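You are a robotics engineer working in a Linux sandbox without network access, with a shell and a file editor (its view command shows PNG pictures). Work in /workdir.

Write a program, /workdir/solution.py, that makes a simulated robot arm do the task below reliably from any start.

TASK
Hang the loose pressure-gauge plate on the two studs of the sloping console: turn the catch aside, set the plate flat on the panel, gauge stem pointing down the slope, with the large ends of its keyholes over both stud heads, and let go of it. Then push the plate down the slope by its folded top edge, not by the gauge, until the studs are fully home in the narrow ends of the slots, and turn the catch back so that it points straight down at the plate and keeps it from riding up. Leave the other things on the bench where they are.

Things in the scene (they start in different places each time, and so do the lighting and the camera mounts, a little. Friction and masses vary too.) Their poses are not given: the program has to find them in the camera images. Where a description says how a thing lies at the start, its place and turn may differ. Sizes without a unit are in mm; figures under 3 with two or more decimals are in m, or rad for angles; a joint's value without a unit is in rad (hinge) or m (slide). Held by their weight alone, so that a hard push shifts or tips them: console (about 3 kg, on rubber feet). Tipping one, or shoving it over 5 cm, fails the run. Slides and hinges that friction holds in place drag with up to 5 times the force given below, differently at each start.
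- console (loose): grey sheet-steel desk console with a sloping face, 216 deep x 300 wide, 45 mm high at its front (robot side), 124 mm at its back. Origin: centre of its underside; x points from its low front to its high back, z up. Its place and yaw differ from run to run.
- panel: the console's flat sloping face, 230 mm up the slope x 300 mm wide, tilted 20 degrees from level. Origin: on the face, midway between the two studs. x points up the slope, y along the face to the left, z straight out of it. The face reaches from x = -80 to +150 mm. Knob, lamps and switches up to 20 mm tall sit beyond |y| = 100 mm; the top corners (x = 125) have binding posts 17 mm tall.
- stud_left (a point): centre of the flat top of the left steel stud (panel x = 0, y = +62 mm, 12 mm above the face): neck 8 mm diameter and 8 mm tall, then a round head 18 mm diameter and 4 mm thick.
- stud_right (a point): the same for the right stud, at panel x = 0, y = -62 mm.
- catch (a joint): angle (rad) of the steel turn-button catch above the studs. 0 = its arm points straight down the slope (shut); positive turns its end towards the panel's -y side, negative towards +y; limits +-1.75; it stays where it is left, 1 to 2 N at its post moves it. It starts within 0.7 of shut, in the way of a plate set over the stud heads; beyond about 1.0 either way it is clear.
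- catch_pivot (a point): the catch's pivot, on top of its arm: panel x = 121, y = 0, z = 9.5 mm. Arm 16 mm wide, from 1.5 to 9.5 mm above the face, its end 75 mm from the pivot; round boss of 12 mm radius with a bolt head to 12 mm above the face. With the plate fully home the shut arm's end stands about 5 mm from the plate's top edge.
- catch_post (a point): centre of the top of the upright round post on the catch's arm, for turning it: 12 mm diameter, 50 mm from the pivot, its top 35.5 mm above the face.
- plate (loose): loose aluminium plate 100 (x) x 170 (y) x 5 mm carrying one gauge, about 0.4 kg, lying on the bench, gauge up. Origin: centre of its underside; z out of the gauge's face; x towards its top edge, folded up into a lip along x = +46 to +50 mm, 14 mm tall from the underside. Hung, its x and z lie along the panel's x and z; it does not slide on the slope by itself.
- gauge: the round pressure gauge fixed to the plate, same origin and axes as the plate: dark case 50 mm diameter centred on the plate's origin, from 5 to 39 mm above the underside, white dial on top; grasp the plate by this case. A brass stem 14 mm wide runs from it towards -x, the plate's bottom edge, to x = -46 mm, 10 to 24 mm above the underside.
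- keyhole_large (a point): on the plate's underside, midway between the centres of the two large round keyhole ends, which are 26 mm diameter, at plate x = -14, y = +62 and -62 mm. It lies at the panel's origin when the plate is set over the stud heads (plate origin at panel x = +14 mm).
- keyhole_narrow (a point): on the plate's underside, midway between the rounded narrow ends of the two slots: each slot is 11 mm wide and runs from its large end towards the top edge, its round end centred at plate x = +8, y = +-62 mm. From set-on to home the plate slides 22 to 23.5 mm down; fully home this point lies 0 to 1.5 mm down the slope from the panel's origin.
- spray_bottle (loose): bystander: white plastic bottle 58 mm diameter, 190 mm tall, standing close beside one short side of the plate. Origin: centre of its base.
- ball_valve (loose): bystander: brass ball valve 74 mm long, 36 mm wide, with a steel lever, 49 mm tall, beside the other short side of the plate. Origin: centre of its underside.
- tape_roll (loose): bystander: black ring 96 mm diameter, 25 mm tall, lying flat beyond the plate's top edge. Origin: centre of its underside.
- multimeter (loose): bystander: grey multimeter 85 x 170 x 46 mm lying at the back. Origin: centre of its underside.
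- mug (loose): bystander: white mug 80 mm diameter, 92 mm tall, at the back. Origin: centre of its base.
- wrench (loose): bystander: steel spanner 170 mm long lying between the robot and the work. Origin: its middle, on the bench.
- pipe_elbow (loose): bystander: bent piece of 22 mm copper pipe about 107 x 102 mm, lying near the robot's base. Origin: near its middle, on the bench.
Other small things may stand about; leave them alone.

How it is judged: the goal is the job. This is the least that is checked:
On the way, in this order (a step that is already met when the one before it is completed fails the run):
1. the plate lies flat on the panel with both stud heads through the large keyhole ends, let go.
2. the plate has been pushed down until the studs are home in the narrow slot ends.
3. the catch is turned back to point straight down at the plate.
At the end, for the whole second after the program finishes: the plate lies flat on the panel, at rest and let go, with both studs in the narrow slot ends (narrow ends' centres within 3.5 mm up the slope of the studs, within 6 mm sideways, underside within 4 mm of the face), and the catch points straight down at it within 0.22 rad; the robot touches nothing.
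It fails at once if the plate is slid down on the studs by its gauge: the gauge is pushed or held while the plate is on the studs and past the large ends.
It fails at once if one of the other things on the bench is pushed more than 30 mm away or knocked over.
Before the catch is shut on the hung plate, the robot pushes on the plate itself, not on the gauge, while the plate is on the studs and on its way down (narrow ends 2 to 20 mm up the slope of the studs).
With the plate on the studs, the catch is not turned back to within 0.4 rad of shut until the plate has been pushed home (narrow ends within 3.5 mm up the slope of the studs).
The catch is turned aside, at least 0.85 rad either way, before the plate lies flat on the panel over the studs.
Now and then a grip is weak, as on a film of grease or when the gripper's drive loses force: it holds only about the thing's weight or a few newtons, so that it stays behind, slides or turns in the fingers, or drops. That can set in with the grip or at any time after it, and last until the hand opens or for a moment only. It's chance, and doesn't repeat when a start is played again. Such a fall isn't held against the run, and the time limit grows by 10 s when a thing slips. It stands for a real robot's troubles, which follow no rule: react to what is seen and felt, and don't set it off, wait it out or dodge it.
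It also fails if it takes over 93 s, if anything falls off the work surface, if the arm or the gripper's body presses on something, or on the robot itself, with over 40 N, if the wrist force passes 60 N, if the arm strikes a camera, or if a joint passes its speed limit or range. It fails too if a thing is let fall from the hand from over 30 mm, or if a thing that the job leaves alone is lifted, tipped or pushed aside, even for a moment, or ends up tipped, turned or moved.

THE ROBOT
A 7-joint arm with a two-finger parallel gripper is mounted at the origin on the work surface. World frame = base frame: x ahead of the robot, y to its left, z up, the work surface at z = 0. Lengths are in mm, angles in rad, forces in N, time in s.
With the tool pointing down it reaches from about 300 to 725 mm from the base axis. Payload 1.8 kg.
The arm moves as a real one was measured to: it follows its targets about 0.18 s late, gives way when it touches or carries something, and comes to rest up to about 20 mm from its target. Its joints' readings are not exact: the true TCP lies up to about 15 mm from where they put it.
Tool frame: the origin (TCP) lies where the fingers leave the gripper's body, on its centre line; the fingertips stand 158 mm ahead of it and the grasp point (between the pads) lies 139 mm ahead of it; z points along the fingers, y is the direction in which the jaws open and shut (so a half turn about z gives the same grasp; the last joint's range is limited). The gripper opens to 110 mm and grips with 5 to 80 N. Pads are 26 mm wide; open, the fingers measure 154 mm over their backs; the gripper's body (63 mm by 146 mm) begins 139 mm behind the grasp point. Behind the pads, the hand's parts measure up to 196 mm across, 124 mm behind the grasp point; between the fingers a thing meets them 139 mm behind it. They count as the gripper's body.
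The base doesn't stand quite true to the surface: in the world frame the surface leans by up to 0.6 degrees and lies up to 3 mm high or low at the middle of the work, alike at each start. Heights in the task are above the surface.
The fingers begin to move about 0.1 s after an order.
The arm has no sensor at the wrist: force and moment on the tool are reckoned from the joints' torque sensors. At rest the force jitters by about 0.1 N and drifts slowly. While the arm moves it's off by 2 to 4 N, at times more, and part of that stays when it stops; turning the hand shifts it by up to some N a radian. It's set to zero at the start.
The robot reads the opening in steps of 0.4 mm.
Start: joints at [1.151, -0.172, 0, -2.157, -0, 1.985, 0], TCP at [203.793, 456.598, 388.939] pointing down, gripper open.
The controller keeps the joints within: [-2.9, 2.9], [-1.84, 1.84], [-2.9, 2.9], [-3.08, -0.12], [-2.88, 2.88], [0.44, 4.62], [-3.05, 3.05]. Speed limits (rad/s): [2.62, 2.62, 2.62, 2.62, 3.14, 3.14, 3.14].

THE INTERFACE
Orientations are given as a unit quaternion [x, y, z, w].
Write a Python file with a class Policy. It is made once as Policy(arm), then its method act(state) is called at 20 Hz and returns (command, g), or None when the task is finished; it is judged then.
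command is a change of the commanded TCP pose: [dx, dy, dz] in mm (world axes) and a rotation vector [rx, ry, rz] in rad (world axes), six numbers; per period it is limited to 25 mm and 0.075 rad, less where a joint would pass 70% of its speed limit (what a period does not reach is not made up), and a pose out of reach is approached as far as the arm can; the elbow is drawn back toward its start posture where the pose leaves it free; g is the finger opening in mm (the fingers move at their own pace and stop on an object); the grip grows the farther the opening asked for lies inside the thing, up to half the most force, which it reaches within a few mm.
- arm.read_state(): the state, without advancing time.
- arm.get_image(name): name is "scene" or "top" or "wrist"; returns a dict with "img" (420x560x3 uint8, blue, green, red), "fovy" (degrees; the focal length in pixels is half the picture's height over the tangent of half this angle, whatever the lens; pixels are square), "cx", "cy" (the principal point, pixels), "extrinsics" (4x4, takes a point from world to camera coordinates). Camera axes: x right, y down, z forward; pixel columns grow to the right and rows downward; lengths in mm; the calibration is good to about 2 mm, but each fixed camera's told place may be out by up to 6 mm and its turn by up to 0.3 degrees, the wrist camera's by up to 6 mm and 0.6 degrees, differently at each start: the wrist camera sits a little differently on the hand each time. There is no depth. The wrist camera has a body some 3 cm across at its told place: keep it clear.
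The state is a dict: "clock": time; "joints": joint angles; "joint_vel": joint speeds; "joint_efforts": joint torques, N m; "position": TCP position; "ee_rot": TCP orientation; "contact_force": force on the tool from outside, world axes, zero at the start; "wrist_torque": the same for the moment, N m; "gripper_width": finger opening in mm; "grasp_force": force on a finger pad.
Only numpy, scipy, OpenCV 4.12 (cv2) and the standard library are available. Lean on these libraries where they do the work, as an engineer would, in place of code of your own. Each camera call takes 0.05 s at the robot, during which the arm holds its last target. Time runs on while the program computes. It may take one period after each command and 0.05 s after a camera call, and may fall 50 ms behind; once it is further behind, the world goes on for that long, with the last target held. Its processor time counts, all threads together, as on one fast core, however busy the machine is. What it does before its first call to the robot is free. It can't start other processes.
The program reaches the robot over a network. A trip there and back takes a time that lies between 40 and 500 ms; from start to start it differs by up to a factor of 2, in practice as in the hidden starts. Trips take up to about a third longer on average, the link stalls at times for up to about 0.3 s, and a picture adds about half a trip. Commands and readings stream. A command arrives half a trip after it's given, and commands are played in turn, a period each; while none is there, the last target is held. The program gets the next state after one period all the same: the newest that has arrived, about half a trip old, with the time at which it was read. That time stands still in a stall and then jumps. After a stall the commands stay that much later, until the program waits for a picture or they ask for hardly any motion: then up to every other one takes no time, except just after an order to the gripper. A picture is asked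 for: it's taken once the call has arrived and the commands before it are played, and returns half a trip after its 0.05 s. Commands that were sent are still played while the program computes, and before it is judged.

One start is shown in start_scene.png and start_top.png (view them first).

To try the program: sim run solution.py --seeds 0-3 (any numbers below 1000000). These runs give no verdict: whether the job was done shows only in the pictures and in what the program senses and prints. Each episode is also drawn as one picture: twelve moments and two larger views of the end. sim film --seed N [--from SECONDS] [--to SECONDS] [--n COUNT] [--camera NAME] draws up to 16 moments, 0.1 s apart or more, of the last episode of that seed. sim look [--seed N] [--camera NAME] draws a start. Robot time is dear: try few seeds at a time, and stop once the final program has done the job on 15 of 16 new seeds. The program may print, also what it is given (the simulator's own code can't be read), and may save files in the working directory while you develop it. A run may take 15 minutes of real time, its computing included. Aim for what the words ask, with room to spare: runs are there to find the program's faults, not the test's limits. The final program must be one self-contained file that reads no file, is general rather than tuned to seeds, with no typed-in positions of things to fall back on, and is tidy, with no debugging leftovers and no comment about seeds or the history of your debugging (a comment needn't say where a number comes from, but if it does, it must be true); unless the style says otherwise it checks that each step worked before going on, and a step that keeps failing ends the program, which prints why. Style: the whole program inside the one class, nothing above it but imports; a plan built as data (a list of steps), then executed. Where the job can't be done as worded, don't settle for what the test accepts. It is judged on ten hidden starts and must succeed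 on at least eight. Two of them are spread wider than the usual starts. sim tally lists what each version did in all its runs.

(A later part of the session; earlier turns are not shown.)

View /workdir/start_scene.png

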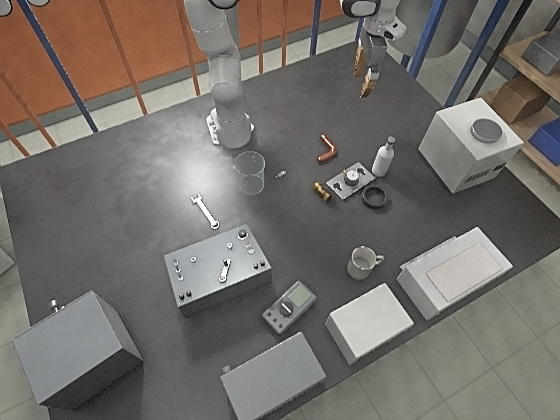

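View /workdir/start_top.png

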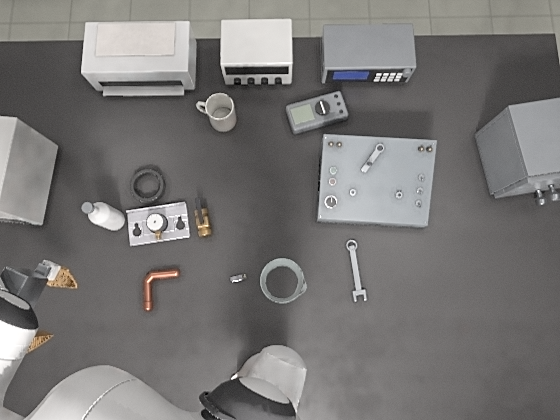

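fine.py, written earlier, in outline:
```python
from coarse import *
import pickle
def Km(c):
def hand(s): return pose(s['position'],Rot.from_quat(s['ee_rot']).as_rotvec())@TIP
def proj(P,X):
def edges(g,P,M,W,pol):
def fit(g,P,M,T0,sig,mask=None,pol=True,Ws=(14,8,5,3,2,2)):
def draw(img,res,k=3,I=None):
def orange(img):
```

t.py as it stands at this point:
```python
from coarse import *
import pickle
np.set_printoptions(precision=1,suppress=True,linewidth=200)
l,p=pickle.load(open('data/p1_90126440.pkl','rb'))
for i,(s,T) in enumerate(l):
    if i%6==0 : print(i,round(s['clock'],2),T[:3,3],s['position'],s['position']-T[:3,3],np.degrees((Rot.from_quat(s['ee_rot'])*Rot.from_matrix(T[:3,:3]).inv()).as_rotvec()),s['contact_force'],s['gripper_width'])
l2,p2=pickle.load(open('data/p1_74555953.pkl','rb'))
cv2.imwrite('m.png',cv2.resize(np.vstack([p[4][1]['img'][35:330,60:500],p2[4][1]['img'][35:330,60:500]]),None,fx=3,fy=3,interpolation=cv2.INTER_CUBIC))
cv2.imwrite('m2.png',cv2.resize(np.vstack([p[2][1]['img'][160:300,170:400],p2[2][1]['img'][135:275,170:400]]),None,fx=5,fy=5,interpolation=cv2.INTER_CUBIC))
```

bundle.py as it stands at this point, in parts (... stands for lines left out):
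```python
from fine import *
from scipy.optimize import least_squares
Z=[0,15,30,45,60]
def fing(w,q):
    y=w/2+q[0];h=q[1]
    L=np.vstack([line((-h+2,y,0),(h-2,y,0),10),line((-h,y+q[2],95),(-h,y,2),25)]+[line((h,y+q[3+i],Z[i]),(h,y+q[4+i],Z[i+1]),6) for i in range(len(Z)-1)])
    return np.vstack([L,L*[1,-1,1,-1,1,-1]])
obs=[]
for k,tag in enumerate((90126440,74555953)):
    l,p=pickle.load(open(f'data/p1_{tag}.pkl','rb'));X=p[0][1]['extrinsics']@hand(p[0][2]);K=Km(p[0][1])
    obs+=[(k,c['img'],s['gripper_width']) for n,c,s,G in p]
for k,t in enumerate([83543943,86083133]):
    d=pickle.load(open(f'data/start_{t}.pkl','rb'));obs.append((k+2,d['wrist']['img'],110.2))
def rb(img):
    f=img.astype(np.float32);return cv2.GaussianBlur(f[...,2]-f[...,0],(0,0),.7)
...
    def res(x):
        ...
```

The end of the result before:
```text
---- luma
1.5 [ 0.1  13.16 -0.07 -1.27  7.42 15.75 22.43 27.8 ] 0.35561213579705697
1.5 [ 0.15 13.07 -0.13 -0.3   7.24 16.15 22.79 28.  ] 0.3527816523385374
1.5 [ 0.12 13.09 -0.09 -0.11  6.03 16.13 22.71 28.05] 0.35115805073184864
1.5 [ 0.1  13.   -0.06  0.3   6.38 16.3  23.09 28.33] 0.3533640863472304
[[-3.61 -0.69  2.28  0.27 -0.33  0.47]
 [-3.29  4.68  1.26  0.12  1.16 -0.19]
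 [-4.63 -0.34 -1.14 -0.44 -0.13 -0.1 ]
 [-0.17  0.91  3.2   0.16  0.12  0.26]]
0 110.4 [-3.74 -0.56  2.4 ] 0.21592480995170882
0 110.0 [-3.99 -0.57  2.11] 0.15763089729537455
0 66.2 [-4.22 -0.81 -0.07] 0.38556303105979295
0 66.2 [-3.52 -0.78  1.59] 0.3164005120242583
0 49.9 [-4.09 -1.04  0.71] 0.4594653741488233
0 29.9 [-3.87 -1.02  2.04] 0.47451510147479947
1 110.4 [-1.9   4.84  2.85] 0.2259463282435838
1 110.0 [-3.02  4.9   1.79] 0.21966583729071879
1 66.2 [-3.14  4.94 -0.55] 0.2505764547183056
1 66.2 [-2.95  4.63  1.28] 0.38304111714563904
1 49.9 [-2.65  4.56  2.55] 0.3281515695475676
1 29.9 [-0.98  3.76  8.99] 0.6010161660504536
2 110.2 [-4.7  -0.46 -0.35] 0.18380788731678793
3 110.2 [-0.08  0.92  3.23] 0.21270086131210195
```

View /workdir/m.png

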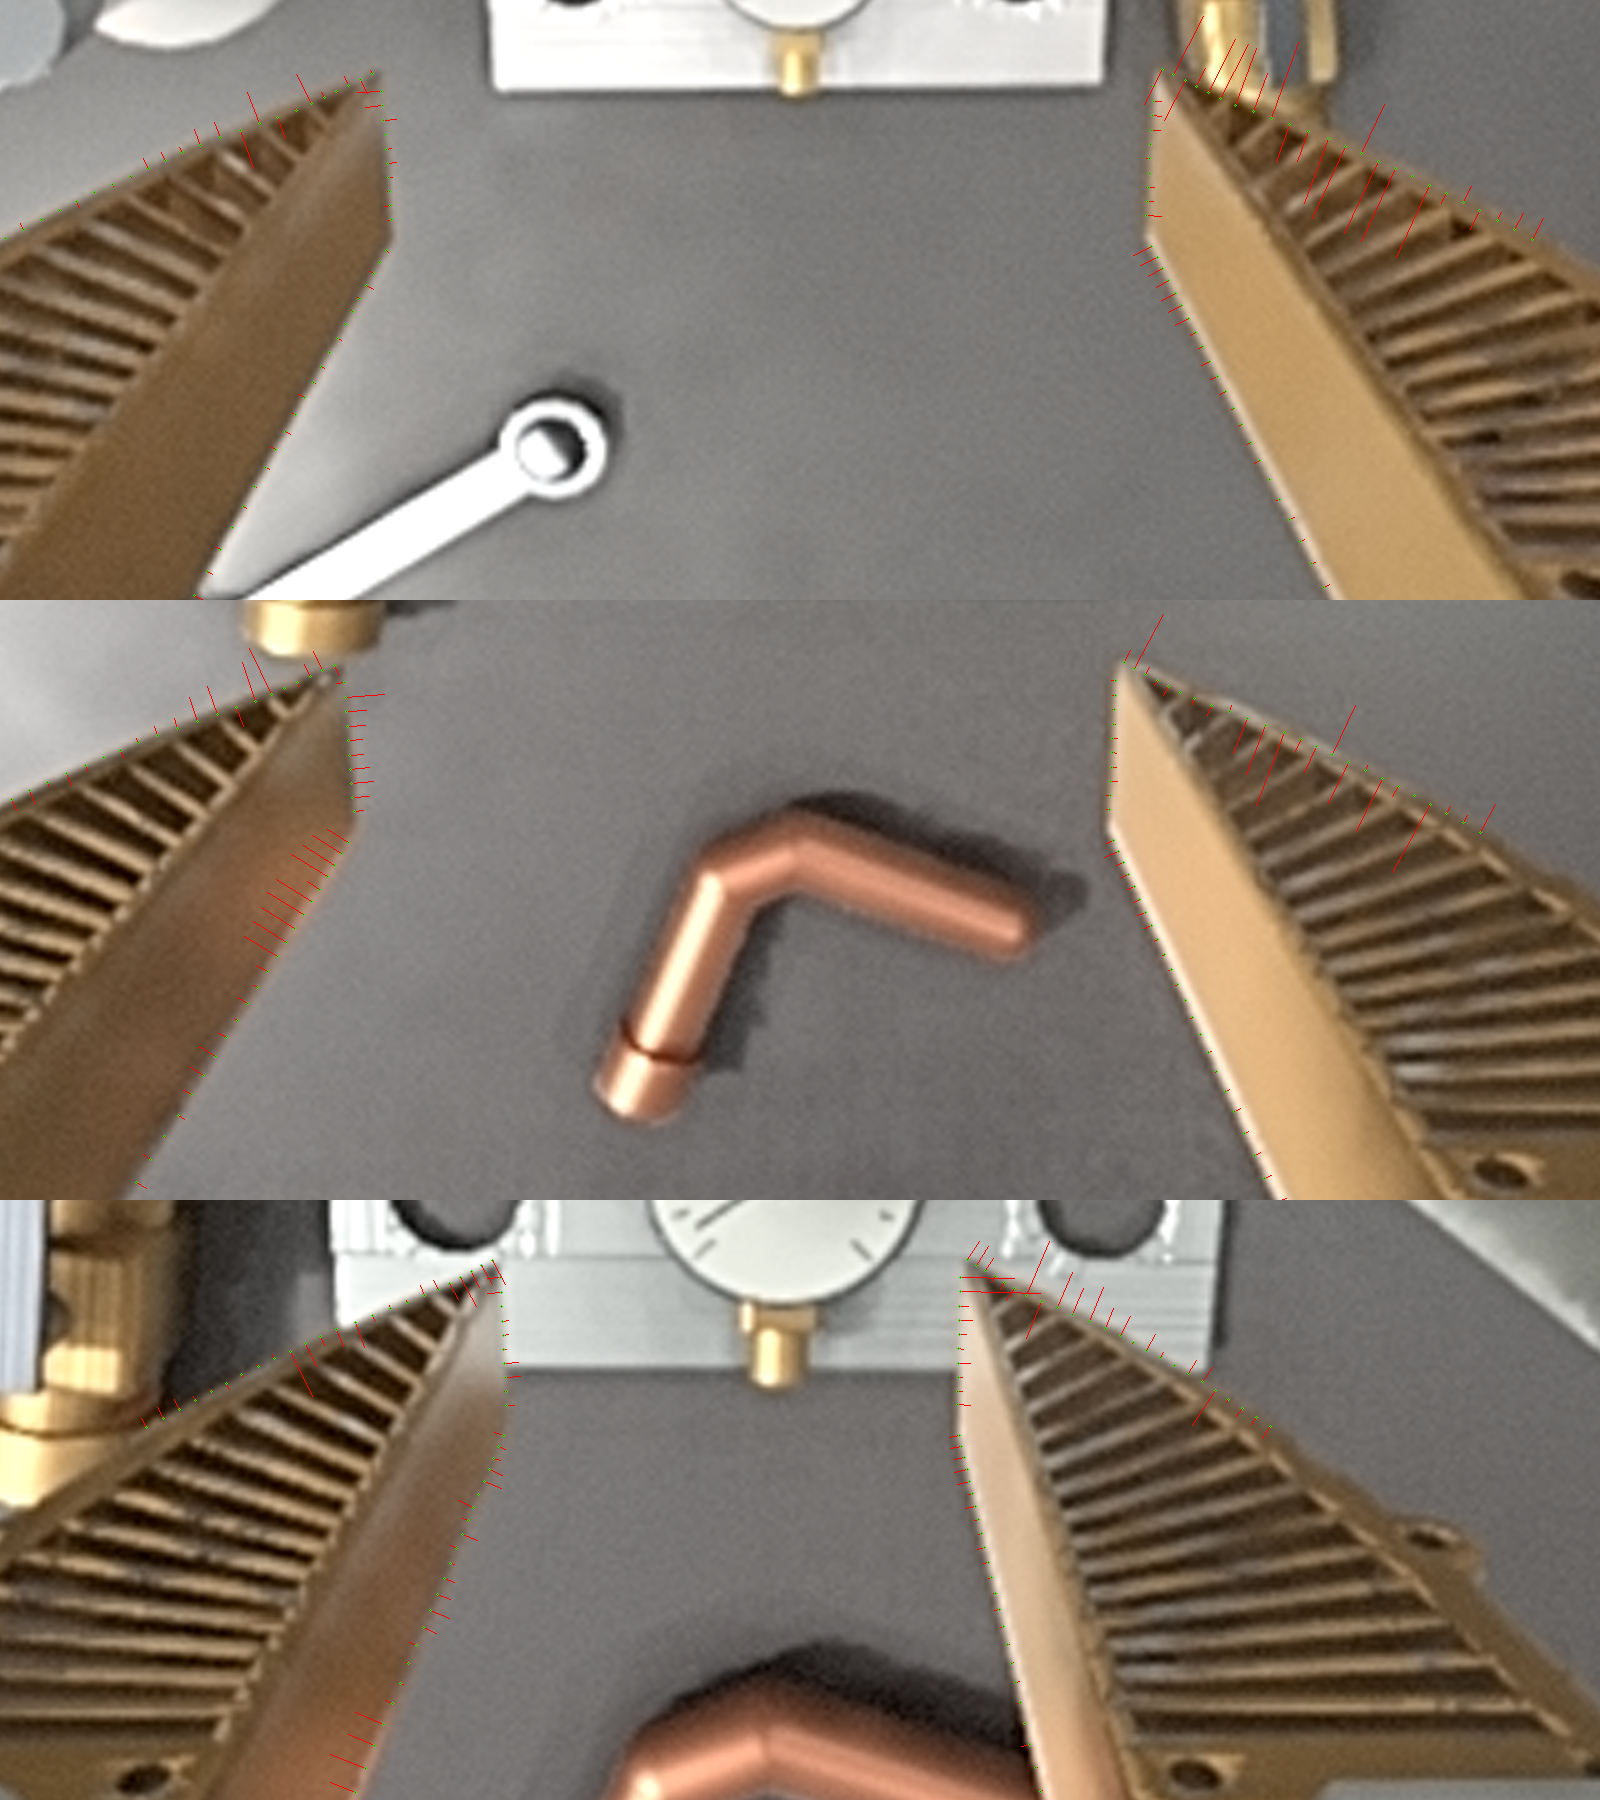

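```bash
cd /workdir; cat > t.py <<'E'
from fine import *
for tag,D in ((90126440,pose((-3.6,-.7,2))),(74555953,pose((-2.7,4.6,2)))):
    l,p=pickle.load(open(f'data/p1_{tag}.pkl','rb'));X=p[0][1]['extrinsics']@hand(p[0][2])
    for n,c,s,G in p[1:]:
        g=cv2.GaussianBlur(cv2.cvtColor(c['img'],cv2.COLOR_BGR2GRAY).astype(np.float32),(0,0),.6)
        m=cv2.dilate((orange(c['img'])>25).astype(np.uint8),np.ones((9,9)));m[335:]=1
        P=Km(c)@(X@D@inv(X)@c['extrinsics'])[:3]
        if n[0]=='p':
            M=np.vstack([line((50,-85,14),(50,85,14),25),line((44,85,5),(-50,85,5),15),line((-50,85,5),(-50,-85,5),25),line((-50,-85,5),(44,-85,5),15)]);cs=[((0,0,39),22.5)]
        else: M=rect(-80,150,150,0,30);cs=[((121,0,9.5),12),((121,0,12),7),((0,-62,12),9)]
        T,x,res=fit(g,P,M,G,np.r_[20,20,20,.02,.02,.1],m,Ws=(25,14,8,5,3,2,2));print(n,x[:3],np.degrees(x[3:]),np.median(abs(res[2][res[3]])))
        for cc,r in cs:
            A=arc(cc,r,36);u,nn,o,b=edges(g,P@T,A,1.5,n[0]=='p');sc=np.linalg.norm(u[0]-u[18])/2/r
            print('     circle',r,np.linalg.lstsq(np.c_[nn,-np.ones(36)],o,rcond=None)[0]/sc)
E
python3 t.py
cat > solution.py <<'E'
from collections import deque
from types import SimpleNamespace

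import cv2
import numpy as np
from numpy.linalg import inv, norm
from scipy.spatial.transform import Rotation


class Policy:
    """Hangs the gauge plate on the console's studs and shuts the catch on it.

    Things are found by fitting their known edges to the pictures: roughly with a fixed
    camera, then in six degrees of freedom with the wrist camera, whose place on the hand
    is measured from the fingers. Poses are 4x4 matrices in mm. The "hand" frame lies midway
    between the fingertips: z points back along the fingers, x to the camera's side.
    Steps are generators that yield once per control period.
    """

    class StepFailed(Exception):
        """A step's check did not pass; the message says why."""

    PERIOD = 0.05
    FINGER_LENGTH = 158.0
    FINGER_HALF_WIDTH = 13.0
    FINGER_BACK = ((0, 0.6), (15, 9.3), (30, 16.0), (45, 22.3), (60, 27.8))  # height, thickness

    SLOPE = np.radians(20)
    STUD_LINE_HEIGHT = 45 + 80 * np.sin(SLOPE)
    PIVOT_X = 121.0
    POST_RADIUS = 50.0
    DIAL_HEIGHT = 39.0
    TOP_EDGE_X = 50.0
    SET_X = 14.0     # the plate's origin on the panel with the large ends over the studs
    HOME_X = -8.0    # the same with the narrow ends' centres on the studs

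    CATCH_ASIDE = 1.5
    TRAVEL_HEIGHT = 222.0   # fingertips; a held plate then clears the bottle
    GRIP_HEIGHT = 10.0      # fingertips over the plate's underside
    POST_HEIGHT = 19.0      # fingertips over the panel while turning the catch
    PUSH_HEIGHT = 5.0       # fingertips over the panel while pushing the plate
    PUSH_FORCE = 9.0
    BUMP_FORCE = 25.0

    JAWS_WIDE = 110.0
    JAWS_AROUND_GAUGE = 68.0
    JAWS_ON_GAUGE = 38.0
    JAWS_EMPTY = 44.0
    JAWS_AROUND_POST = 34.0
    JAWS_ON_POST = 13.5
    JAWS_PUSHING = 56.0

    def __init__(self, arm):
        self.arm = arm
        self.plan = [
            dict(name="survey", do=self.survey, tries=3),
            dict(name="find the panel", do=self.find_panel, tries=3),
            dict(name="turn the catch aside", do=self.open_catch, tries=3),
            dict(name="find the plate", do=self.find_plate, tries=3),
            dict(name="pick up the plate", do=self.pick_plate, tries=4, back_to="find the plate"),
            dict(name="carry the plate", do=self.carry_plate, tries=3, back_to="find the plate"),
            dict(name="set it on the studs", do=self.set_plate, tries=3, back_to="find the plate"),
            dict(name="let go", do=self.release_plate, tries=3, back_to="find the plate"),
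            dict(name="push it home", do=self.push_plate, tries=3),
            dict(name="shut the catch", do=self.shut_catch, tries=3),
        ]
        self.tcp_to_hand = self.pose(z=self.FINGER_LENGTH, roll=np.pi)
        self.build_models()
        self.state = None
        self.goal = None            # where the hand should be
        self.sent = None            # the TCP pose commanded so far
        self.bias = np.zeros(6)     # added to the goal to make up for the arm's sag and friction
        self.trimming = True
        self.past_goals = deque(maxlen=9)
        self.forces = deque(maxlen=4)
        self.jaws = self.JAWS_WIDE
        self.holding = False
        self.told_mount = None      # hand to wrist camera, as told
        self.mount_fits = []
        self.mount_error = np.eye(4)
        self.panel = None
        self.plate = None
        self.plate_in_hand = None
        self.catch = None
        self.run = self.execute()

    def act(self, state):
        self.state = state
        self.forces.append(np.array(state["contact_force"]))
        if self.goal is None:
            self.goal = self.hand()
            self.sent = self.goal @ inv(self.tcp_to_hand)
        try:
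            next(self.run)
        except StopIteration:
            return None
        return self.command(), self.jaws

    def execute(self):
        """Runs the plan. A failed step is repeated, from its "back_to" step if it has one."""
        names = [step["name"] for step in self.plan]
        failures = dict.fromkeys(names, 0)
        index = 0
        while index < len(self.plan):
            step = self.plan[index]
            try:
                yield from step["do"]()
                index += 1
            except self.StepFailed as why:
                failures[step["name"]] += 1
                if failures[step["name"]] >= step["tries"]:
                    print(f"Giving up: '{step['name']}' keeps failing: {why}")
                    return
                print(f"'{step['name']}' failed, trying again: {why}")
                index = names.index(step.get("back_to", step["name"]))
                self.trimming = True
        print("Done: the plate is home on the studs and the catch is shut.")

    # ---------------------------------------------------------------- steps

    def survey(self):
        yield from self.wait(0.05)
        self.measure_mount()
        for camera in ("top", "scene"):
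            view = self.picture(camera)
            if self.panel is None:
                self.panel = self.spot_panel(view)
            if self.plate is None:
                self.plate = self.spot_plate(view, [0])
            if self.panel is not None and self.plate is not None:
                return
        raise self.StepFailed("the fixed cameras do not show both the console and the plate")

    def find_panel(self):
        yield from self.travel(self.panel @ self.pose(10, 0, 150))
        yield from self.wait(0.4)
        self.measure_mount()
        self.see_panel(self.picture("wrist"), reach=45)

    def open_catch(self):
        yield from self.view_panel()
        side = 1 if self.catch >= 0 else -1
        yield from self.turn_catch(side * self.CATCH_ASIDE)
        yield from self.view_panel()
        if abs(self.catch) < self.CATCH_ASIDE - 0.25:
            raise self.StepFailed(f"the catch stands at {self.catch:.2f} rad")

    def find_plate(self):
        """Looks down on where the plate was last known; if it is gone, asks the fixed cameras."""
        yield from self.put_down()
        x, y = self.plate[:2, 3]
        yaw = self.angles(self.plate)[0]
        yield from self.travel(self.pose(x, y, self.TRAVEL_HEIGHT, yaw) @ self.pose(x=-15))
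        yield from self.wait(0.4)
        if not self.search_plate(self.picture("wrist")):
            yield from self.resurvey_plate()
            raise self.StepFailed("the plate is not where it was last seen")

    def pick_plate(self):
        self.jaws = self.JAWS_AROUND_GAUGE
        yield from self.move(self.plate @ self.pose(z=self.DIAL_HEIGHT + 20))
        yield from self.settle(3.0)
        self.see_plate(self.picture("wrist"), self.plate)
        yield from self.move(self.plate @ self.pose(z=self.GRIP_HEIGHT), speed=70)
        yield from self.settle(1.5)
        self.trimming = False
        yield from self.set_jaws(self.JAWS_ON_GAUGE)
        self.plate_in_hand = inv(self.hand()) @ self.plate
        self.holding = True
        yield from self.move(self.pose(z=22) @ self.goal, speed=50)
        self.trimming = True
        yield from self.wait(0.4)
        self.see_held_plate(self.picture("wrist"))
        if self.plate_in_hand[2, 3] < -self.GRIP_HEIGHT - 6 or self.tilt(self.plate_in_hand) > 0.12:
            raise self.StepFailed("the plate slid in the fingers")

    def carry_plate(self):
        yield from self.travel(self.hand_for_plate(45))
        yield from self.wait(0.4)
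        view = self.picture("wrist")
        self.see_held_plate(view)
        self.see_panel(view)

    def set_plate(self):
        for _ in range(3):
            yield from self.align_plate(19)
            yield from self.move(self.hand_for_plate(6), speed=25)
            self.trimming = False
            yield from self.move(self.hand_for_plate(-4), speed=25)
            for _ in range(3):
                yield from self.wait(0.4)
                seen = self.see_held_plate_on_panel()
                if self.lies_flat(seen):
                    return
                yield from self.move(self.goal @ self.pose(z=-3), speed=25)
            yield from self.move(self.hand_for_plate(22), speed=40)
            self.trimming = True
        raise self.StepFailed("the stud heads do not pass through the keyholes")

    def release_plate(self):
        self.holding = False
        yield from self.set_jaws(self.JAWS_AROUND_GAUGE)
        yield from self.move(self.goal @ self.pose(z=45), speed=120)
        self.trimming = True
        seen = yield from self.view_hung_plate()
        if not self.lies_flat(seen) or self.keyhole_miss(seen) > 6:
            raise self.StepFailed("the plate does not lie flat over the studs")

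    def push_plate(self):
        """Pushes the folded edge with the sides of both fingers until the studs stop it."""
        touch_x = self.TOP_EDGE_X + self.FINGER_HALF_WIDTH
        x, y = (inv(self.panel) @ self.plate)[:2, 3]
        self.jaws = self.JAWS_PUSHING
        yield from self.move(self.panel @ self.pose(x + touch_x + 8, y, 50))
        yield from self.move(self.panel @ self.pose(x + touch_x + 8, y, self.PUSH_HEIGHT), speed=70)
        yield from self.settle(1.5)
        unloaded = self.force()
        for plate_x in np.arange(x + 8, self.HOME_X - 25, -18 * self.PERIOD):
            centring = np.clip((x - plate_x) / 8, 0, 1)
            self.goal = self.panel @ self.pose(plate_x + touch_x, y * (1 - centring), self.PUSH_HEIGHT)
            self.trimming = plate_x > self.HOME_X
            yield
            if (self.force() - unloaded) @ self.panel[:3, 0] > self.PUSH_FORCE:
                break
        yield from self.wait(0.15)
        reached_x = (inv(self.panel) @ self.hand())[0, 3]
        self.plate = self.panel @ self.pose(x=reached_x - touch_x)
        yield from self.move(self.panel @ self.pose(reached_x + 8, 0, self.PUSH_HEIGHT + 1))
        yield from self.wait(0.2)
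        self.trimming = True
        seen = yield from self.view_hung_plate()
        self.check_home(seen)

    def shut_catch(self):
        yield from self.turn_catch(0.0)
        seen = yield from self.view_hung_plate()
        if abs(self.catch) > 0.08:
            raise self.StepFailed(f"the catch stands at {self.catch:.2f} rad")
        self.check_home(seen)

    # ------------------------------------------------------- parts of steps

    def view_panel(self):
        """Lifts the fingers off the panel, then measures the panel and the catch."""
        self.jaws = self.JAWS_AROUND_GAUGE
        rise = 52 - (inv(self.panel) @ self.goal)[2, 3]
        if rise > 2:
            yield from self.move(self.goal @ self.pose(z=rise))
        yield from self.move(self.panel @ self.pose(20, 0, 62))
        yield from self.wait(0.45)
        view = self.picture("wrist")
        self.see_panel(view)
        self.see_catch(view)
        return view

    def view_hung_plate(self):
        view = yield from self.view_panel()
        self.see_plate(view, self.plate)
        return inv(self.panel) @ self.plate

    def turn_catch(self, angle):
        """Takes the post loosely between the pads and leads it round the pivot."""
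        start = self.catch
        self.jaws = self.JAWS_AROUND_POST
        yield from self.move(self.hand_at_post(start, 50))
        yield from self.settle(4.0)
        yield from self.move(self.hand_at_post(start, self.POST_HEIGHT), speed=80)
        yield from self.settle(2.5)
        yield from self.set_jaws(self.JAWS_ON_POST)
        yield from self.follow(lambda s: self.hand_at_post(start + s * (angle - start), self.POST_HEIGHT),
                               0.5 + abs(angle - start))
        yield from self.settle(1.5)
        self.goal, self.bias = self.hand(), np.zeros(6)
        yield from self.set_jaws(self.JAWS_AROUND_POST)
        yield from self.move(self.hand_at_post(angle, 52))

    def hand_at_post(self, angle, height):
        """The hand turns with the catch, but only in part, which spares the wrist's range."""
        return (self.panel @ self.pose(self.PIVOT_X, 0, height, angle)
                @ self.pose(x=-self.POST_RADIUS, yaw=-0.4 * angle))

    def hand_for_plate(self, height):
        return self.panel @ self.pose(self.SET_X, 0, height) @ inv(self.plate_in_hand)

    def align_plate(self, height):
        for _ in range(5):
            yield from self.move(self.hand_for_plate(height), speed=60)
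            yield from self.settle(1.0)
            seen = self.see_held_plate_on_panel()
            if self.keyhole_miss(seen) < 1.5 and self.tilt(seen) < 0.03:
                return

    def keyhole_miss(self, plate_on_panel):
        """The larger of the two distances, along the panel, from a large end to its stud."""
        ends = self.apply(plate_on_panel, np.array([[-14, 62, 0], [-14, -62, 0]]))
        return norm(ends[:, :2] - [[0, 62], [0, -62]], axis=1).max()

    def lies_flat(self, plate_on_panel):
        return plate_on_panel[2, 3] < 2.5 and self.tilt(plate_on_panel) < 0.05

    def check_home(self, plate_on_panel):
        short = plate_on_panel[0, 3] - self.HOME_X
        if not self.lies_flat(plate_on_panel):
            raise self.StepFailed("the plate does not lie flat on the panel")
        if not -5 < short < 0.8:
            raise self.StepFailed(f"the plate lies {short:.1f} mm up the slope of home")

    def put_down(self):
        """Frees the hand. A plate that is still held is first lowered until it rests."""
        if self.holding:
            self.holding = self.trimming = False
            yield from self.wait(0.2)
            unloaded = self.force()
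            while (self.force()[2] - unloaded[2] < 6 and self.goal[2, 3] > -15
                   and self.state["gripper_width"] > self.JAWS_EMPTY):
                self.goal = self.pose(z=-30 * self.PERIOD) @ self.goal
                yield
            self.plate = self.hand() @ self.plate_in_hand
            self.goal, self.bias = self.hand(), np.zeros(6)
        if self.jaws != self.JAWS_AROUND_GAUGE:
            yield from self.set_jaws(self.JAWS_AROUND_GAUGE)
        self.trimming = True

    def resurvey_plate(self):
        """Swings the arm aside so that the fixed cameras can look for the plate."""
        x, y = self.goal[:2, 3]
        bearing = np.arctan2(y, x)
        aside = self.pose(yaw=bearing - np.copysign(0.9, bearing))
        yield from self.travel(aside @ self.pose(420, 0, self.TRAVEL_HEIGHT))
        yield from self.wait(0.3)
        for camera in ("top", "scene"):
            found = self.spot_plate(self.picture(camera), [0, 50, 100])
            if found is not None:
                self.plate = found
                return

    # --------------------------------------------------------------- motion

    def hand(self):
        tcp = np.eye(4)
        tcp[:3, :3] = Rotation.from_quat(self.state["ee_rot"]).as_matrix()
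        tcp[:3, 3] = self.state["position"]
        return tcp @ self.tcp_to_hand

    def force(self):
        return np.mean(self.forces, axis=0)

    def command(self):
        """The period's command. The bias integrates what the arm's lag does not explain."""
        self.past_goals.append(self.goal)
        if self.trimming:
            hand = self.hand()
            error = min((self.difference(goal, hand) for goal in list(self.past_goals)[:5]), key=self.size)
            pace = self.size(self.difference(self.goal, self.past_goals[0]))
            limit = np.array([25, 25, 25, 0.06, 0.06, 0.06])
            self.bias = np.clip(self.bias + 0.11 * error / (1 + (pace / 30) ** 2), -limit, limit)
        target = self.nudged(self.goal, self.bias) @ inv(self.tcp_to_hand)
        change = self.difference(target, self.sent)
        change /= max(1, norm(change[:3]) / 24, norm(change[3:]) / 0.072)
        self.sent = self.nudged(self.sent, change)
        return change

    def tick(self):
        yield
        if self.holding:
            self.plate = self.hand() @ self.plate_in_hand
            if self.state["gripper_width"] < self.JAWS_EMPTY:
                self.holding = False
                raise self.StepFailed("the plate is not between the fingers")

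    def wait(self, seconds):
        for _ in range(round(seconds / self.PERIOD)):
            yield from self.tick()

    def follow(self, path, seconds):
        """Leads the goal smoothly along path(0..1), and stops if the hand runs into something."""
        unloaded = self.force()
        count = int(np.ceil(seconds / self.PERIOD))
        for s in np.arange(1, count + 1) / count:
            self.goal = path(s * s * (3 - 2 * s))
            yield from self.tick()
            if norm(self.force() - unloaded) > self.BUMP_FORCE:
                self.goal, self.bias = self.hand(), np.zeros(6)
                raise self.StepFailed("the hand ran into something")

    def move(self, target, speed=380):
        """Moves in a straight line, with the given top speed."""
        start = np.r_[self.goal[:3, 3], self.angles(self.goal)]
        change = np.r_[target[:3, 3], self.angles(target)] - start
        distance = norm(change[:3])
        acceleration = 600 if self.holding else 900
        seconds = max(1.5 * distance / speed, np.sqrt(6 * distance / acceleration), 1.2 * norm(change[3:]), 0.1)
        yield from self.follow(lambda s: self.pose(*(start + s * change)), seconds)

    def travel(self, target):
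        """Moves up, across above everything on the bench, and down."""
        for end in (self.goal, target):
            yield from self.move(self.pose(z=max(0, self.TRAVEL_HEIGHT - end[2, 3])) @ end)
        yield from self.move(target)

    def settle(self, tolerance, patience=1.6):
        yield from self.wait(0.2)
        calm = 0
        for _ in range(round(patience / self.PERIOD)):
            calm = calm + 1 if self.size(self.difference(self.goal, self.hand())) < tolerance else 0
            if calm == 3:
                return
            yield from self.tick()

    def set_jaws(self, opening):
        self.jaws = opening
        yield from self.wait(0.3)
        for _ in range(15):
            before = self.state
            yield from self.wait(0.1)
            if (self.state["clock"] > before["clock"]
                    and abs(self.state["gripper_width"] - before["gripper_width"]) < 0.5
                    and (abs(self.state["gripper_width"] - opening) < 2 or self.state["grasp_force"] > 0.5)):
                return

    # --------------------------------------------------------------- seeing

    def picture(self, camera):
        shot = self.arm.get_image(camera)
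        image = shot["img"].astype(np.float32)
        focal = image.shape[0] / 2 / np.tan(np.radians(shot["fovy"]) / 2)
        lens = np.array([[focal, 0, shot["cx"], 0], [0, focal, shot["cy"], 0], [0, 0, 1, 0]])
        extrinsics = np.array(shot["extrinsics"])
        view = SimpleNamespace(
            projection=lens @ extrinsics,
            grey=cv2.GaussianBlur(cv2.cvtColor(image, cv2.COLOR_BGR2GRAY), (0, 0), 0.6),
            warmth=cv2.GaussianBlur(image[..., 2] - image[..., 0], (0, 0), 0.7),
            clear=np.ones(image.shape[:2], np.float32))
        if camera == "wrist":
            if self.told_mount is None:
                self.told_mount = extrinsics @ self.hand()
            view.hand = inv(extrinsics) @ self.told_mount
            view.projection = lens @ self.told_mount @ self.mount_error @ inv(view.hand)
            inner = self.state["gripper_width"] / 2 - 2
            for side in (1, -1):
                view = self.without(view, view.hand, [
                    (x, side * (inner + y), z) for x in (-15, 15)
                    for y, z in ((0, -2), (6, -2), (21, 30), (44, 75), (90, 130), (0, 130))])
        return view

    def without(self, view, pose, corners):
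        """The view with the part hidden by a convex body left out."""
        pixels = self.project(view.projection @ pose, np.array(corners, float))
        clear = cv2.fillConvexPoly(view.clear.copy(), cv2.convexHull(pixels.astype(np.int32)), 0)
        return SimpleNamespace(**{**vars(view), "clear": clear})

    def measure_mount(self):
        """Finds how the wrist camera really sits from the outline of the orange fingers."""
        view = self.picture("wrist")
        view.grey, view.clear = view.warmth, np.ones_like(view.clear)
        model = self.finger_model(self.state["gripper_width"])
        seen, quality = self.fit(view, model, view.hand, (4, 4, 4, 0.003, 0.003, 0.003), (14, 10, 7, 5, 3, 2, 2))
        if quality > 0.5:
            self.mount_fits.append(self.difference(self.mount_error @ inv(view.hand) @ seen, np.eye(4)))
            self.mount_error = self.nudged(np.eye(4), np.mean(self.mount_fits, axis=0))
        elif self.panel is not None and not self.mount_fits:
            raise self.StepFailed("the wrist camera does not show the fingers")

    def spot_panel(self, view):
        """The panel's rough pose from a fixed camera, or None."""
        turns = [self.pose(z=self.STUD_LINE_HEIGHT, yaw=yaw, pitch=-self.SLOPE) for yaw in np.arange(-1.2, 1.21, 0.075)]
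        places = self.grid(np.arange(280, 730, 10), np.arange(-500, 501, 10), [0])
        guesses = self.search(self.gradients(view, 2.0), self.outline_model, turns, places)[:3]
        sharp = self.gradients(view, 1.0)
        score, pose = max((self.search_near(sharp, self.panel_model, guess, 9, 0.06) for _, guess in guesses),
                          key=lambda found: found[0])
        return pose if score > 0.42 else None

    def spot_plate(self, view, heights):
        """The plate's rough pose from a fixed camera, or None."""
        sharp = self.gradients(view, 1.0)
        places = self.grid(np.arange(250, 780, 5), np.arange(-550, 551, 5), np.add(heights, self.DIAL_HEIGHT))
        for guess in self.plate_guesses(view, sharp, places, [0])[:1]:
            score, pose = self.search_near(sharp, self.plate_model, guess, 6, 0.06)
            if score > 0.45:
                return pose
        return None

    def search_plate(self, view):
        """Finds the plate under the hand, however it is turned; first as if level, then leaning."""
        sharp = self.gradients(view, 1.5)
        x, y = self.plate[:2, 3]
        for reach, heights, leans in ((60, [-10, 10], [0]), (180, [0, 35, 70, 105], np.arange(-0.5, 0.51, 0.25))):
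            span = np.arange(-reach, reach + 1, 3)
            places = self.grid(x + span, y + span, np.add(heights, self.DIAL_HEIGHT))
            fits = [self.fit(view, self.plate_model, guess, (20, 20, 30, 0.2, 0.2, 0.2), (8, 6, 4, 3, 2, 2))
                    for guess in self.plate_guesses(view, sharp, places, leans)[:5]]
            pose, quality = max(fits, key=lambda found: found[1], default=(None, 0))
            if quality > 0.6:
                self.plate = pose
                return True
        return False

    def plate_guesses(self, view, gradients, places, leans):
        """Likely poses, best first: turned about the best dials, with brass where the stem is."""
        dials = places[np.argsort(-self.scores(gradients, self.dial_model, self.pose(z=-self.DIAL_HEIGHT), places))[:60]]
        turns = [self.pose(yaw=yaw, pitch=pitch, roll=roll) @ self.pose(z=-self.DIAL_HEIGHT)
                 for yaw in np.arange(-np.pi, np.pi, 0.08) for pitch in leans for roll in leans]
        stem = np.array([[x, 0, 20] for x in (32, 37, 42)]) * [-1, 1, 1]
        return [pose for _, pose in self.search(gradients, self.plate_model, turns, dials)[:20]
                if self.sample(view.warmth, self.project(view.projection @ pose, stem)[None]).max() > 20]

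    def see_panel(self, view, reach=12):
        view = self.without(view, self.plate, self.grid([-56, 56], [-91, 91], [0, 20]))
        _, guess = self.search_near(self.gradients(view, 1.5), self.panel_model, self.panel, reach, 0.04)
        pose, quality = self.fit(view, self.panel_model, guess, (10, 10, 15, 0.02, 0.02, 0.05), (10, 7, 5, 3, 2, 2))
        if quality < 0.5:
            raise self.StepFailed("the wrist camera does not show the panel")
        self.panel = pose

    def see_plate(self, view, guess):
        _, guess = self.search_near(self.gradients(view, 1.5), self.plate_model, guess, 12, 0.04)
        pose, quality = self.fit(view, self.plate_model, guess, (10, 10, 15, 0.1, 0.1, 0.1), (10, 7, 5, 3, 2, 2))
        if quality < 0.55:
            raise self.StepFailed("the wrist camera does not show the plate where it should be")
        self.plate = pose

    def see_held_plate(self, view):
        self.see_plate(view, view.hand @ self.plate_in_hand)
        self.plate_in_hand = inv(view.hand) @ self.plate

    def see_held_plate_on_panel(self):
        view = self.picture("wrist")
        self.see_held_plate(view)
        self.see_panel(view)
        return inv(self.panel) @ self.plate

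    def see_catch(self, view):
        pivot = self.panel @ self.pose(x=self.PIVOT_X)
        turns = [pivot @ self.pose(yaw=angle) for angle in np.arange(-1.8, 1.8, 0.012)]
        score, pose = self.search(self.gradients(view, 0.8), self.catch_model, turns, np.zeros((1, 3)))[0]
        if score < 0.25:
            raise self.StepFailed("the wrist camera does not show the catch")
        self.catch = self.angles(inv(pivot) @ pose)[0]

    # -------------------------------------------------------- edge matching

    @staticmethod
    def gradients(view, blur):
        """The brightness gradient, saturating so that faint and strong edges count much alike."""
        grey = cv2.GaussianBlur(view.grey, (0, 0), blur)
        gx, gy = cv2.Sobel(grey, -1, 1, 0, scale=1 / 8), cv2.Sobel(grey, -1, 0, 1, scale=1 / 8)
        weight = view.clear / (cv2.magnitude(gx, gy) + 5 / blur)
        return SimpleNamespace(projection=view.projection, field=cv2.merge([gx * weight, gy * weight]))

    def scores(self, gradients, model, pose, shifts):
        """How well the model's edges lie on the picture's, for the pose moved by each shift."""
        if len(shifts) > 20000:
            return np.concatenate([self.scores(gradients, model, pose, half) for half in np.array_split(shifts, 2)])
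        camera = gradients.projection
        middle = pose.copy()
        middle[:3, 3] += shifts.mean(axis=0)
        _, normals = self.project_edges(camera @ middle, model)
        points = self.apply(camera @ pose, model[:, :3]).astype(np.float32)
        moves = (shifts @ camera[:, :3].T).astype(np.float32)
        u, v, depth = (points[:, k] + moves[:, k, None] for k in range(3))
        field = cv2.remap(gradients.field, u / depth, v / depth, cv2.INTER_LINEAR)
        normals = normals.astype(np.float32)
        across = field[..., 0] * normals[:, 0] + field[..., 1] * normals[:, 1]
        return np.where(model[:, 6] > 0, across, np.abs(across)).mean(axis=1)

    def search(self, gradients, model, poses, shifts):
        """(score, pose) for each pose at its best shift, best first."""
        found = []
        for pose in poses:
            scores = self.scores(gradients, model, pose, shifts)
            best = pose.copy()
            best[:3, 3] += shifts[scores.argmax()]
            found.append((scores.max(), best))
        return sorted(found, key=lambda entry: -entry[0])

    def search_near(self, gradients, model, guess, reach, turn):
        span = np.arange(-reach, reach + 0.1, max(1.5, reach / 15))
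        turns = [guess @ self.pose(yaw=yaw) for yaw in np.arange(-turn, turn + 0.01, 0.02)]
        return self.search(gradients, model, turns, self.grid(span, span, [0]) @ guess[:3, :3].T)[0]

    def fit(self, view, model, guess, freedom, windows):
        """Draws the model onto the nearest edges, in narrowing pixel windows, by robust least squares.

        Returns the pose and the share of the visible model that lies on an edge.
        """
        stiffness = 1 / np.square(freedom)
        change = np.zeros(6)

        def camera(values):
            return view.projection @ guess @ self.nudged(np.eye(4), values)

        for window in windows:
            pixels, normals = self.project_edges(camera(change), model)
            offsets, contrast = self.nearest_edges(view.grey, pixels, normals, model[:, 6] > 0, window)
            visible = self.sample(view.clear, pixels[None])[0] > 0.99
            usable = visible & (contrast > 2.5)
            jacobian = np.column_stack([
                ((self.project(camera(change + 1e-4 * axis), model[:, :3]) - pixels) * normals).sum(axis=1) / 1e-4
                for axis in np.eye(6)])
            weights = usable * 1.0
            for _ in range(5):
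                step = np.linalg.solve(jacobian.T @ (jacobian * weights[:, None]) + np.diag(stiffness),
                                       jacobian.T @ (weights * offsets) - stiffness * change)
                residuals = offsets - jacobian @ step
                weights = usable / (1 + (5 * residuals / window) ** 2)
            change += step
        quality = np.sum(usable & (np.abs(residuals) < 0.8)) / max(visible.sum(), len(model) / 3)
        return guess @ self.nudged(np.eye(4), change), quality

    def nearest_edges(self, image, pixels, normals, signed, window):
        """Along each normal, the sub-pixel distance to the likeliest edge, and its contrast."""
        steps = np.arange(-window - 1, window + 1.1, 0.5)
        profiles = self.sample(image, pixels[:, None] + steps[:, None] * normals[:, None])
        slopes, steps = profiles[:, 2:] - profiles[:, :-2], steps[1:-1]
        slopes = np.where(signed[:, None], slopes, np.abs(slopes))
        best = (slopes * np.exp(-0.5 * (steps / window) ** 2))[:, 1:-1].argmax(axis=1) + 1
        before, peak, after = (slopes[np.arange(len(best)), best + k] for k in (-1, 0, 1))
        fraction = np.clip(0.5 * (before - after) / np.minimum(before - 2 * peak + after, -1e-6), -1, 1)
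        return steps[best] + 0.5 * fraction, peak

    @staticmethod
    def sample(image, pixels):
        return cv2.remap(image, pixels.astype(np.float32), None, cv2.INTER_CUBIC)

    def project(self, camera, points):
        rays = self.apply(camera, points)
        return rays[:, :2] / rays[:, 2:]

    def project_edges(self, camera, model):
        pixels = self.project(camera, model[:, :3])
        along = self.project(camera, model[:, :3] + model[:, 3:6]) - pixels
        return pixels, along[:, ::-1] * [1, -1] / norm(along, axis=1, keepdims=True)

    # ---------------------------------------------------------- edge models
    # A row holds a point, the edge's direction there, and 1 if the edge's left is known to be the brighter side.

    def build_models(self):
        corners = [(-80, -150, 0), (150, -150, 0), (150, 150, 0), (-80, 150, 0)]
        sides = list(zip(corners, corners[1:] + corners[:1]))
        self.outline_model = np.vstack([self.line(a, b, 10) for a, b in sides])
        self.panel_model = np.vstack(
            [self.line(a, b, 30) for a, b in sides]
            + [self.arc((0, y, 12), 9, 8) for y in (62, -62)]
            + [self.arc((self.PIVOT_X, 0, 9.5), 12, 6, -1.0, 1.0)])
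        self.catch_model = np.vstack(
            [self.line((-14, y, 9.5), (-75, y, 9.5), 16) for y in (8, -8)]
            + [self.line((-75, -7, 9.5), (-75, 7, 9.5), 6), self.arc((-self.POST_RADIUS, 0, 35.5), 6, 14)])
        self.dial_model = self.arc((0, 0, self.DIAL_HEIGHT), 22.5, 24, signed=True)
        self.plate_model = np.vstack(
            [self.dial_model, self.line((50, -85, 14), (50, 85, 14), 26), self.line((-50, 85, 5), (-50, -85, 5), 18)]
            + [self.line((42, y, 5), (-50, y, 5), 16) for y in (85, -85)]
            + [self.arc((-14, y, 5), 13, 10, 0.5, 2 * np.pi - 0.5) for y in (62, -62)])

    def finger_model(self, opening):
        x, y = self.FINGER_HALF_WIDTH, opening / 2
        back = [(x, y + thickness, z) for z, thickness in self.FINGER_BACK]
        left = np.vstack(
            [self.line((2 - x, y, 0), (x - 2, y, 0), 14, True), self.line((-x, y, 95), (-x, y, 2), 40, True)]
            + [self.line(a, b, 9, True) for a, b in zip(back, back[1:])])
        return np.vstack([left, left * [1, -1, 1, -1, 1, -1, 1]])

    @staticmethod
    def line(start, end, count, signed=False):
        span = np.subtract(end, start)
        points = start + np.outer((np.arange(count) + 0.5) / count, span)
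        return np.column_stack([points, np.tile([*span / norm(span), signed], (count, 1))])

    @staticmethod
    def arc(centre, radius, count, start=0.0, end=2 * np.pi, signed=False):
        angles = start + (end - start) * (np.arange(count) + 0.5) / count
        cos, sin, zero = np.cos(angles), np.sin(angles), np.zeros(count)
        return np.column_stack([centre + radius * np.column_stack([cos, sin, zero]), -sin, cos, zero, zero + signed])

    # ------------------------------------------------------------- geometry

    @staticmethod
    def pose(x=0.0, y=0.0, z=0.0, yaw=0.0, pitch=0.0, roll=0.0):
        pose = np.eye(4)
        pose[:3, :3] = Rotation.from_euler("ZYX", [yaw, pitch, roll]).as_matrix()
        pose[:3, 3] = x, y, z
        return pose

    @staticmethod
    def angles(pose):
        """Yaw, pitch and roll."""
        return Rotation.from_matrix(pose[:3, :3]).as_euler("ZYX")

    @staticmethod
    def tilt(pose):
        return np.arccos(np.clip(pose[2, 2], -1, 1))

    @staticmethod
    def apply(matrix, points):
        return points @ matrix[:3, :3].T + matrix[:3, 3]

    @staticmethod
    def difference(pose, base):
        """The shift and the rotation vector that take base to pose."""
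        return np.r_[pose[:3, 3] - base[:3, 3], Rotation.from_matrix(pose[:3, :3] @ base[:3, :3].T).as_rotvec()]

    @staticmethod
    def nudged(base, change):
        pose = base.copy()
        pose[:3, :3] = Rotation.from_rotvec(change[3:]).as_matrix() @ base[:3, :3]
        pose[:3, 3] += change[:3]
        return pose

    @staticmethod
    def size(change):
        """A pose difference in mm, its turn taken at the studs' distance from the middle."""
        return np.hypot(norm(change[:3]), 62 * norm(change[3:]))

    @staticmethod
    def grid(xs, ys, zs):
        return np.array(np.meshgrid(xs, ys, zs), float).reshape(3, -1).T
E
cat > devtail.py <<'E'


import pickle, time
Base = Policy
class Rec:
    def __init__(s, arm): s.arm=arm; s.last=None
    def get_image(s,n): s.last=s.arm.get_image(n); return s.last
class Policy(Base):
    def __init__(s, arm):
        np.set_printoptions(precision=2,suppress=True,linewidth=200)
        s.log=[];s.pics=[];s.tag=None;s.txt=[];s.q=0
        super().__init__(Rec(arm))
        for st in s.plan: st['do']=s.wrap(st['name'],st['do'])
    def say(s,*a): s.txt.append(f"{s.state['clock']:6.2f} "+' '.join(map(str,a)))
    def wrap(s,n,f):
        def g():
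            s.say('==',n); s.step=n
            try: yield from f()
            except s.StepFailed as e: s.say('FAILED',e); print('t=',s.state['clock']); raise
        return g
    def v(s,T): return np.r_[T[:3,3],np.degrees(s.angles(T))]
    def picture(s,c):
        v=super().picture(c)
        if s.tag is None: s.tag=int(time.time()*1000)%10**9
        s.pics.append(dict(cam=c,shot=s.arm.last,state=s.state,step=s.step,**{k:getattr(s,k) for k in('panel','plate','plate_in_hand','told_mount','mount_error','holding')}))
        s.say('pic',len(s.pics)-1,c); return v
    def fit(s,*a):
        r=super().fit(*a); s.q=round(r[1],2); return r
    def search(s,*a):
        r=super().search(*a); s.sc=round(float(r[0][0]),2); return r
    def measure_mount(s): super().measure_mount(); s.say('  mount',s.mount_fits[-1:],s.q)
    def see_panel(s,*a,**k):
        try: super().see_panel(*a,**k)
        finally: s.say('  panel',s.v(s.panel),s.q)
    def search_plate(s,*a):
        r=super().search_plate(*a); s.say('  search',r,s.v(s.plate),s.q); return r
    def see_plate(s,v,*a):
        try: super().see_plate(v,*a)
        finally: s.say('  plate',s.v(s.plate),s.q,'inhand',s.v(inv(v.hand)@s.plate))
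    def see_catch(s,*a):
        try: super().see_catch(*a)
        finally: s.say('  catch',s.catch,s.sc)
    def see_held_plate_on_panel(s):
        r=super().see_held_plate_on_panel(); s.say('  REL',s.v(r),'F',s.force()); return r
    def view_hung_plate(s):
        r=yield from super().view_hung_plate(); s.say('  HUNG',s.v(r)); print(s.step,s.v(r),'catch %.3f'%s.catch); return r
    def dump(s):
        pickle.dump((s.log,s.pics,s.txt),open(f'data/r_{s.tag}.pkl','wb'))
    def act(s,st):
        try: r=super().act(st)
        except Exception: s.dump(); raise
        if s.tag and not hasattr(s,'said'): s.said=1; print('tag',s.tag)
        s.log.append((st,s.goal,s.bias.copy(),s.jaws,s.step,s.panel))
        if s.tag and len(s.txt)!=getattr(s,'nt',0): s.nt=len(s.txt); open(f'data/r_{s.tag}.txt','w').write('\n'.join(s.txt)+'\n')
        if r is None or (st['clock']>91 and not hasattr(s,'d')): s.d=1; s.dump()
        return r
E
cat > go.sh <<'E'
cat solution.py devtail.py > dev.py; sim run dev.py --seeds $1
E
time sh go.sh 0; cat $(ls -t data/r_*.txt|head -1)
```

```text
plate_hi [-13.24  -7.92   9.02] [-0.1   1.08 -0.1 ] 0.08961255339575108
     circle 22.5 [-0.52  0.17 -0.06]
plate_lo [-10.38  -7.07   6.93] [0.06 0.76 0.19] 0.055940382922410235
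     circle 22.5 [-0.8   0.22  0.  ]
con_hi [ 6.21 -3.21  6.43] [ 0.26 -1.03 -0.55] 0.07182451018582145
     circle 12 [ 0.19  0.08 -0.11]
     circle 7 [-0.13 -0.22  0.26]
     circle 9 [0.02 0.63 0.03]
con_lo [ 4.08 -1.65  6.24] [ 0.56 -0.99 -0.4 ] 0.11147279564266147
     circle 12 [0.04 0.17 0.01]
     circle 7 [-0.13 -0.14  0.37]
     circle 9 [-0.08 -0.   -0.5 ]
con_catch [ 4.41 -1.93  5.52] [-0.08 -1.05 -0.41] 0.08330983323041909
     circle 12 [ 0.97  0.02 -0.18]
     circle 7 [ 0.79 -0.2   0.35]
     circle 9 [ 0.24 -0.24 -0.01]
plate_hi [ 18.16 -15.14   7.61] [ 0.11 -0.91 -0.25] 0.13496707980659453
     circle 22.5 [0.12 0.19 0.24]
plate_lo [ 15.62 -12.94   6.4 ] [-0.11 -0.99  0.03] 0.10071695761731417
     circle 22.5 [0.22 0.17 0.14]
con_hi [  2.81 -23.61   3.47] [-0.58 -0.23  0.15] 0.10868900127033465
     circle 12 [-0.26  0.56  0.1 ]
     circle 7 [0.63 0.09 0.61]
     circle 9 [-0.17 -0.6  -0.57]
con_lo [  3.66 -21.69   3.8 ] [-0.56 -0.16  0.34] 0.0819744989439824
     circle 12 [-0.25  0.5  -0.07]
     circle 7 [0.34 0.22 0.65]
     circle 9 [-0.52 -0.31 -0.47]
con_catch [  3.38  -5.98 -30.16] [-0.06  0.02  0.35] 0.10860378567260531
     circle 12 [-0.16 -0.08 -0.03]
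     circle 7 [ 0.02 -0.03 -0.34]
     circle 9 [-0.13 -0.11  0.01]
seed 0: ran (57.99 s, 0.08 s of it while the program computed)
  peaks (forces smoothed over 0.04 s; joint_speed as a share of its limit): {'wrist_N': 10.16, 'joint_speed': 0.52}
  printed:
    tag 216542462
    let go [12.78 -3.31 -0.42  0.06  0.01 -0.14] catch 1.464
    push it home [-9.43 -0.71 -0.28 -0.01  0.06 -0.05] catch 1.464
    shut the catch [-9.43 -0.83 -0.33  0.03  0.09 -0.01] catch -0.048
    Done: the plate is home on the studs and the catch is shut.
seed 0 drawn, picture: /workdir/pics/film_7_0.png
1 run
  0.00 == survey
  0.03 pic 0 wrist
  0.03   mount [array([-3.23, -0.62,  3.14,  0.  ,  0.  ,  0.01])] 0.93
  0.03 pic 1 top
  0.03 == find the panel
  2.80 pic 2 wrist
  2.80   mount [array([-3.43, -0.73,  3.17,  0.  ,  0.  ,  0.01])] 0.96
  2.80 pic 3 wrist
  2.80   panel [448.53 202.93  79.39 -11.68 -20.93   0.76] 0.96
  2.80 == turn the catch aside
  4.23 pic 4 wrist
  4.23   panel [446.92 203.75  78.29 -11.54 -20.97   0.72] 1.0
  4.23   catch 0.540000000000002 0.68
 13.01 pic 5 wrist
 13.01   panel [447.06 203.46  78.6  -11.54 -21.03   0.64] 0.99
 13.01   catch 1.4640000000000026 0.68
 13.01 == find the plate
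 16.32 pic 6 wrist
 16.32   search True [ 508.65 -273.73    7.22   40.5     1.03   -0.71] 0.92
 16.32 == pick up the plate
 18.06 pic 7 wrist
 18.06   plate [ 510.14 -270.34    5.72   40.8     0.76   -0.87] 0.93 inhand [  3.6    2.47 -60.71   0.12  -0.59  -0.92]
 21.98 pic 8 wrist
 21.98   plate [ 517.62 -273.35   14.19   41.06    0.31   -1.54] 1.0 inhand [ 1.07 -0.16 -9.56  0.22 -0.34 -0.12]
 21.98 == carry the plate
 26.92 pic 9 wrist
 26.92   plate [441.78 203.72 119.57 -12.01 -20.88   0.39] 0.98 inhand [  0.61  -0.36 -10.33   0.14  -0.35  -0.06]
 26.92   panel [446.86 203.51  78.85 -11.45 -21.     0.62] 1.0
 26.92 == set it on the studs
 29.79 pic 10 wrist
 29.79   plate [454.8  203.73 104.3  -11.45 -21.45   0.97] 0.98 inhand [  0.59  -0.4  -10.43   0.16  -0.36  -0.14]
 29.79   panel [446.51 203.88  78.25 -11.45 -21.02   0.69] 1.0
 29.79   REL [16.95  1.75 21.37  0.01 -0.44  0.28] F [ 5.4  -6.92 -3.86]
 31.82 pic 11 wrist
 31.82   plate [452.94 202.82 101.07 -11.46 -21.02   0.78] 0.98 inhand [  0.6   -0.4  -10.38   0.15  -0.36  -0.1 ]
 31.82   panel [446.48 203.95  78.24 -11.45 -20.98   0.68] 1.0
 31.82   REL [14.3   0.41 18.97 -0.01 -0.04  0.09] F [ 6.17 -7.15 -1.54]
 33.99 pic 12 wrist
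 33.99   plate [457.5  197.38  83.72 -11.23 -20.93  -0.29] 0.98 inhand [  0.75  -0.33 -10.36   0.21  -0.58   0.01]
 33.99   panel [446.25 203.91  77.94 -11.43 -20.99   0.69] 1.0
 33.99   REL [13.58 -4.16  1.03  0.18  0.07 -0.92] F [ 1.21 -8.28  2.17]
 33.99 == let go
 35.98 pic 13 wrist
 35.98   panel [447.07 203.58  78.39 -11.53 -20.96   0.73] 1.0
 35.98   catch 1.4640000000000026 0.69
 35.98   plate [458.26 197.92  82.54 -11.47 -20.95   0.57] 0.99 inhand [-14.84  -6.59 -65.31   0.22   0.63  -0.08]
 35.98   HUNG [12.78 -3.31 -0.42  0.06  0.01 -0.14]
 35.98 == push it home
 44.99 pic 14 wrist
 44.99   panel [447.04 203.66  78.27 -11.56 -21.     0.67] 1.0
 44.99   catch 1.464000000000003 0.69
 44.99   plate [438.37 204.72  74.63 -11.58 -20.94   0.63] 0.99 inhand [-32.78   0.1  -63.15  -1.19  -0.01  -0.24]
 44.99   HUNG [-9.43 -0.71 -0.28 -0.01  0.06 -0.05]
 44.99 == shut the catch
 56.45 pic 15 wrist
 56.45   panel [447.05 203.82  78.34 -11.57 -21.01   0.61] 1.0
 56.45   catch -0.0479999999999985 0.66
 56.45   plate [438.38 204.75  74.65 -11.54 -20.92   0.59] 1.0 inhand [-31.13   0.97 -63.79  -0.8    0.28  -0.08]
 56.45   HUNG [-9.43 -0.83 -0.33  0.03  0.09 -0.01]

real	1m41.695s
user	0m0.033s
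sys	0m0.018s
```

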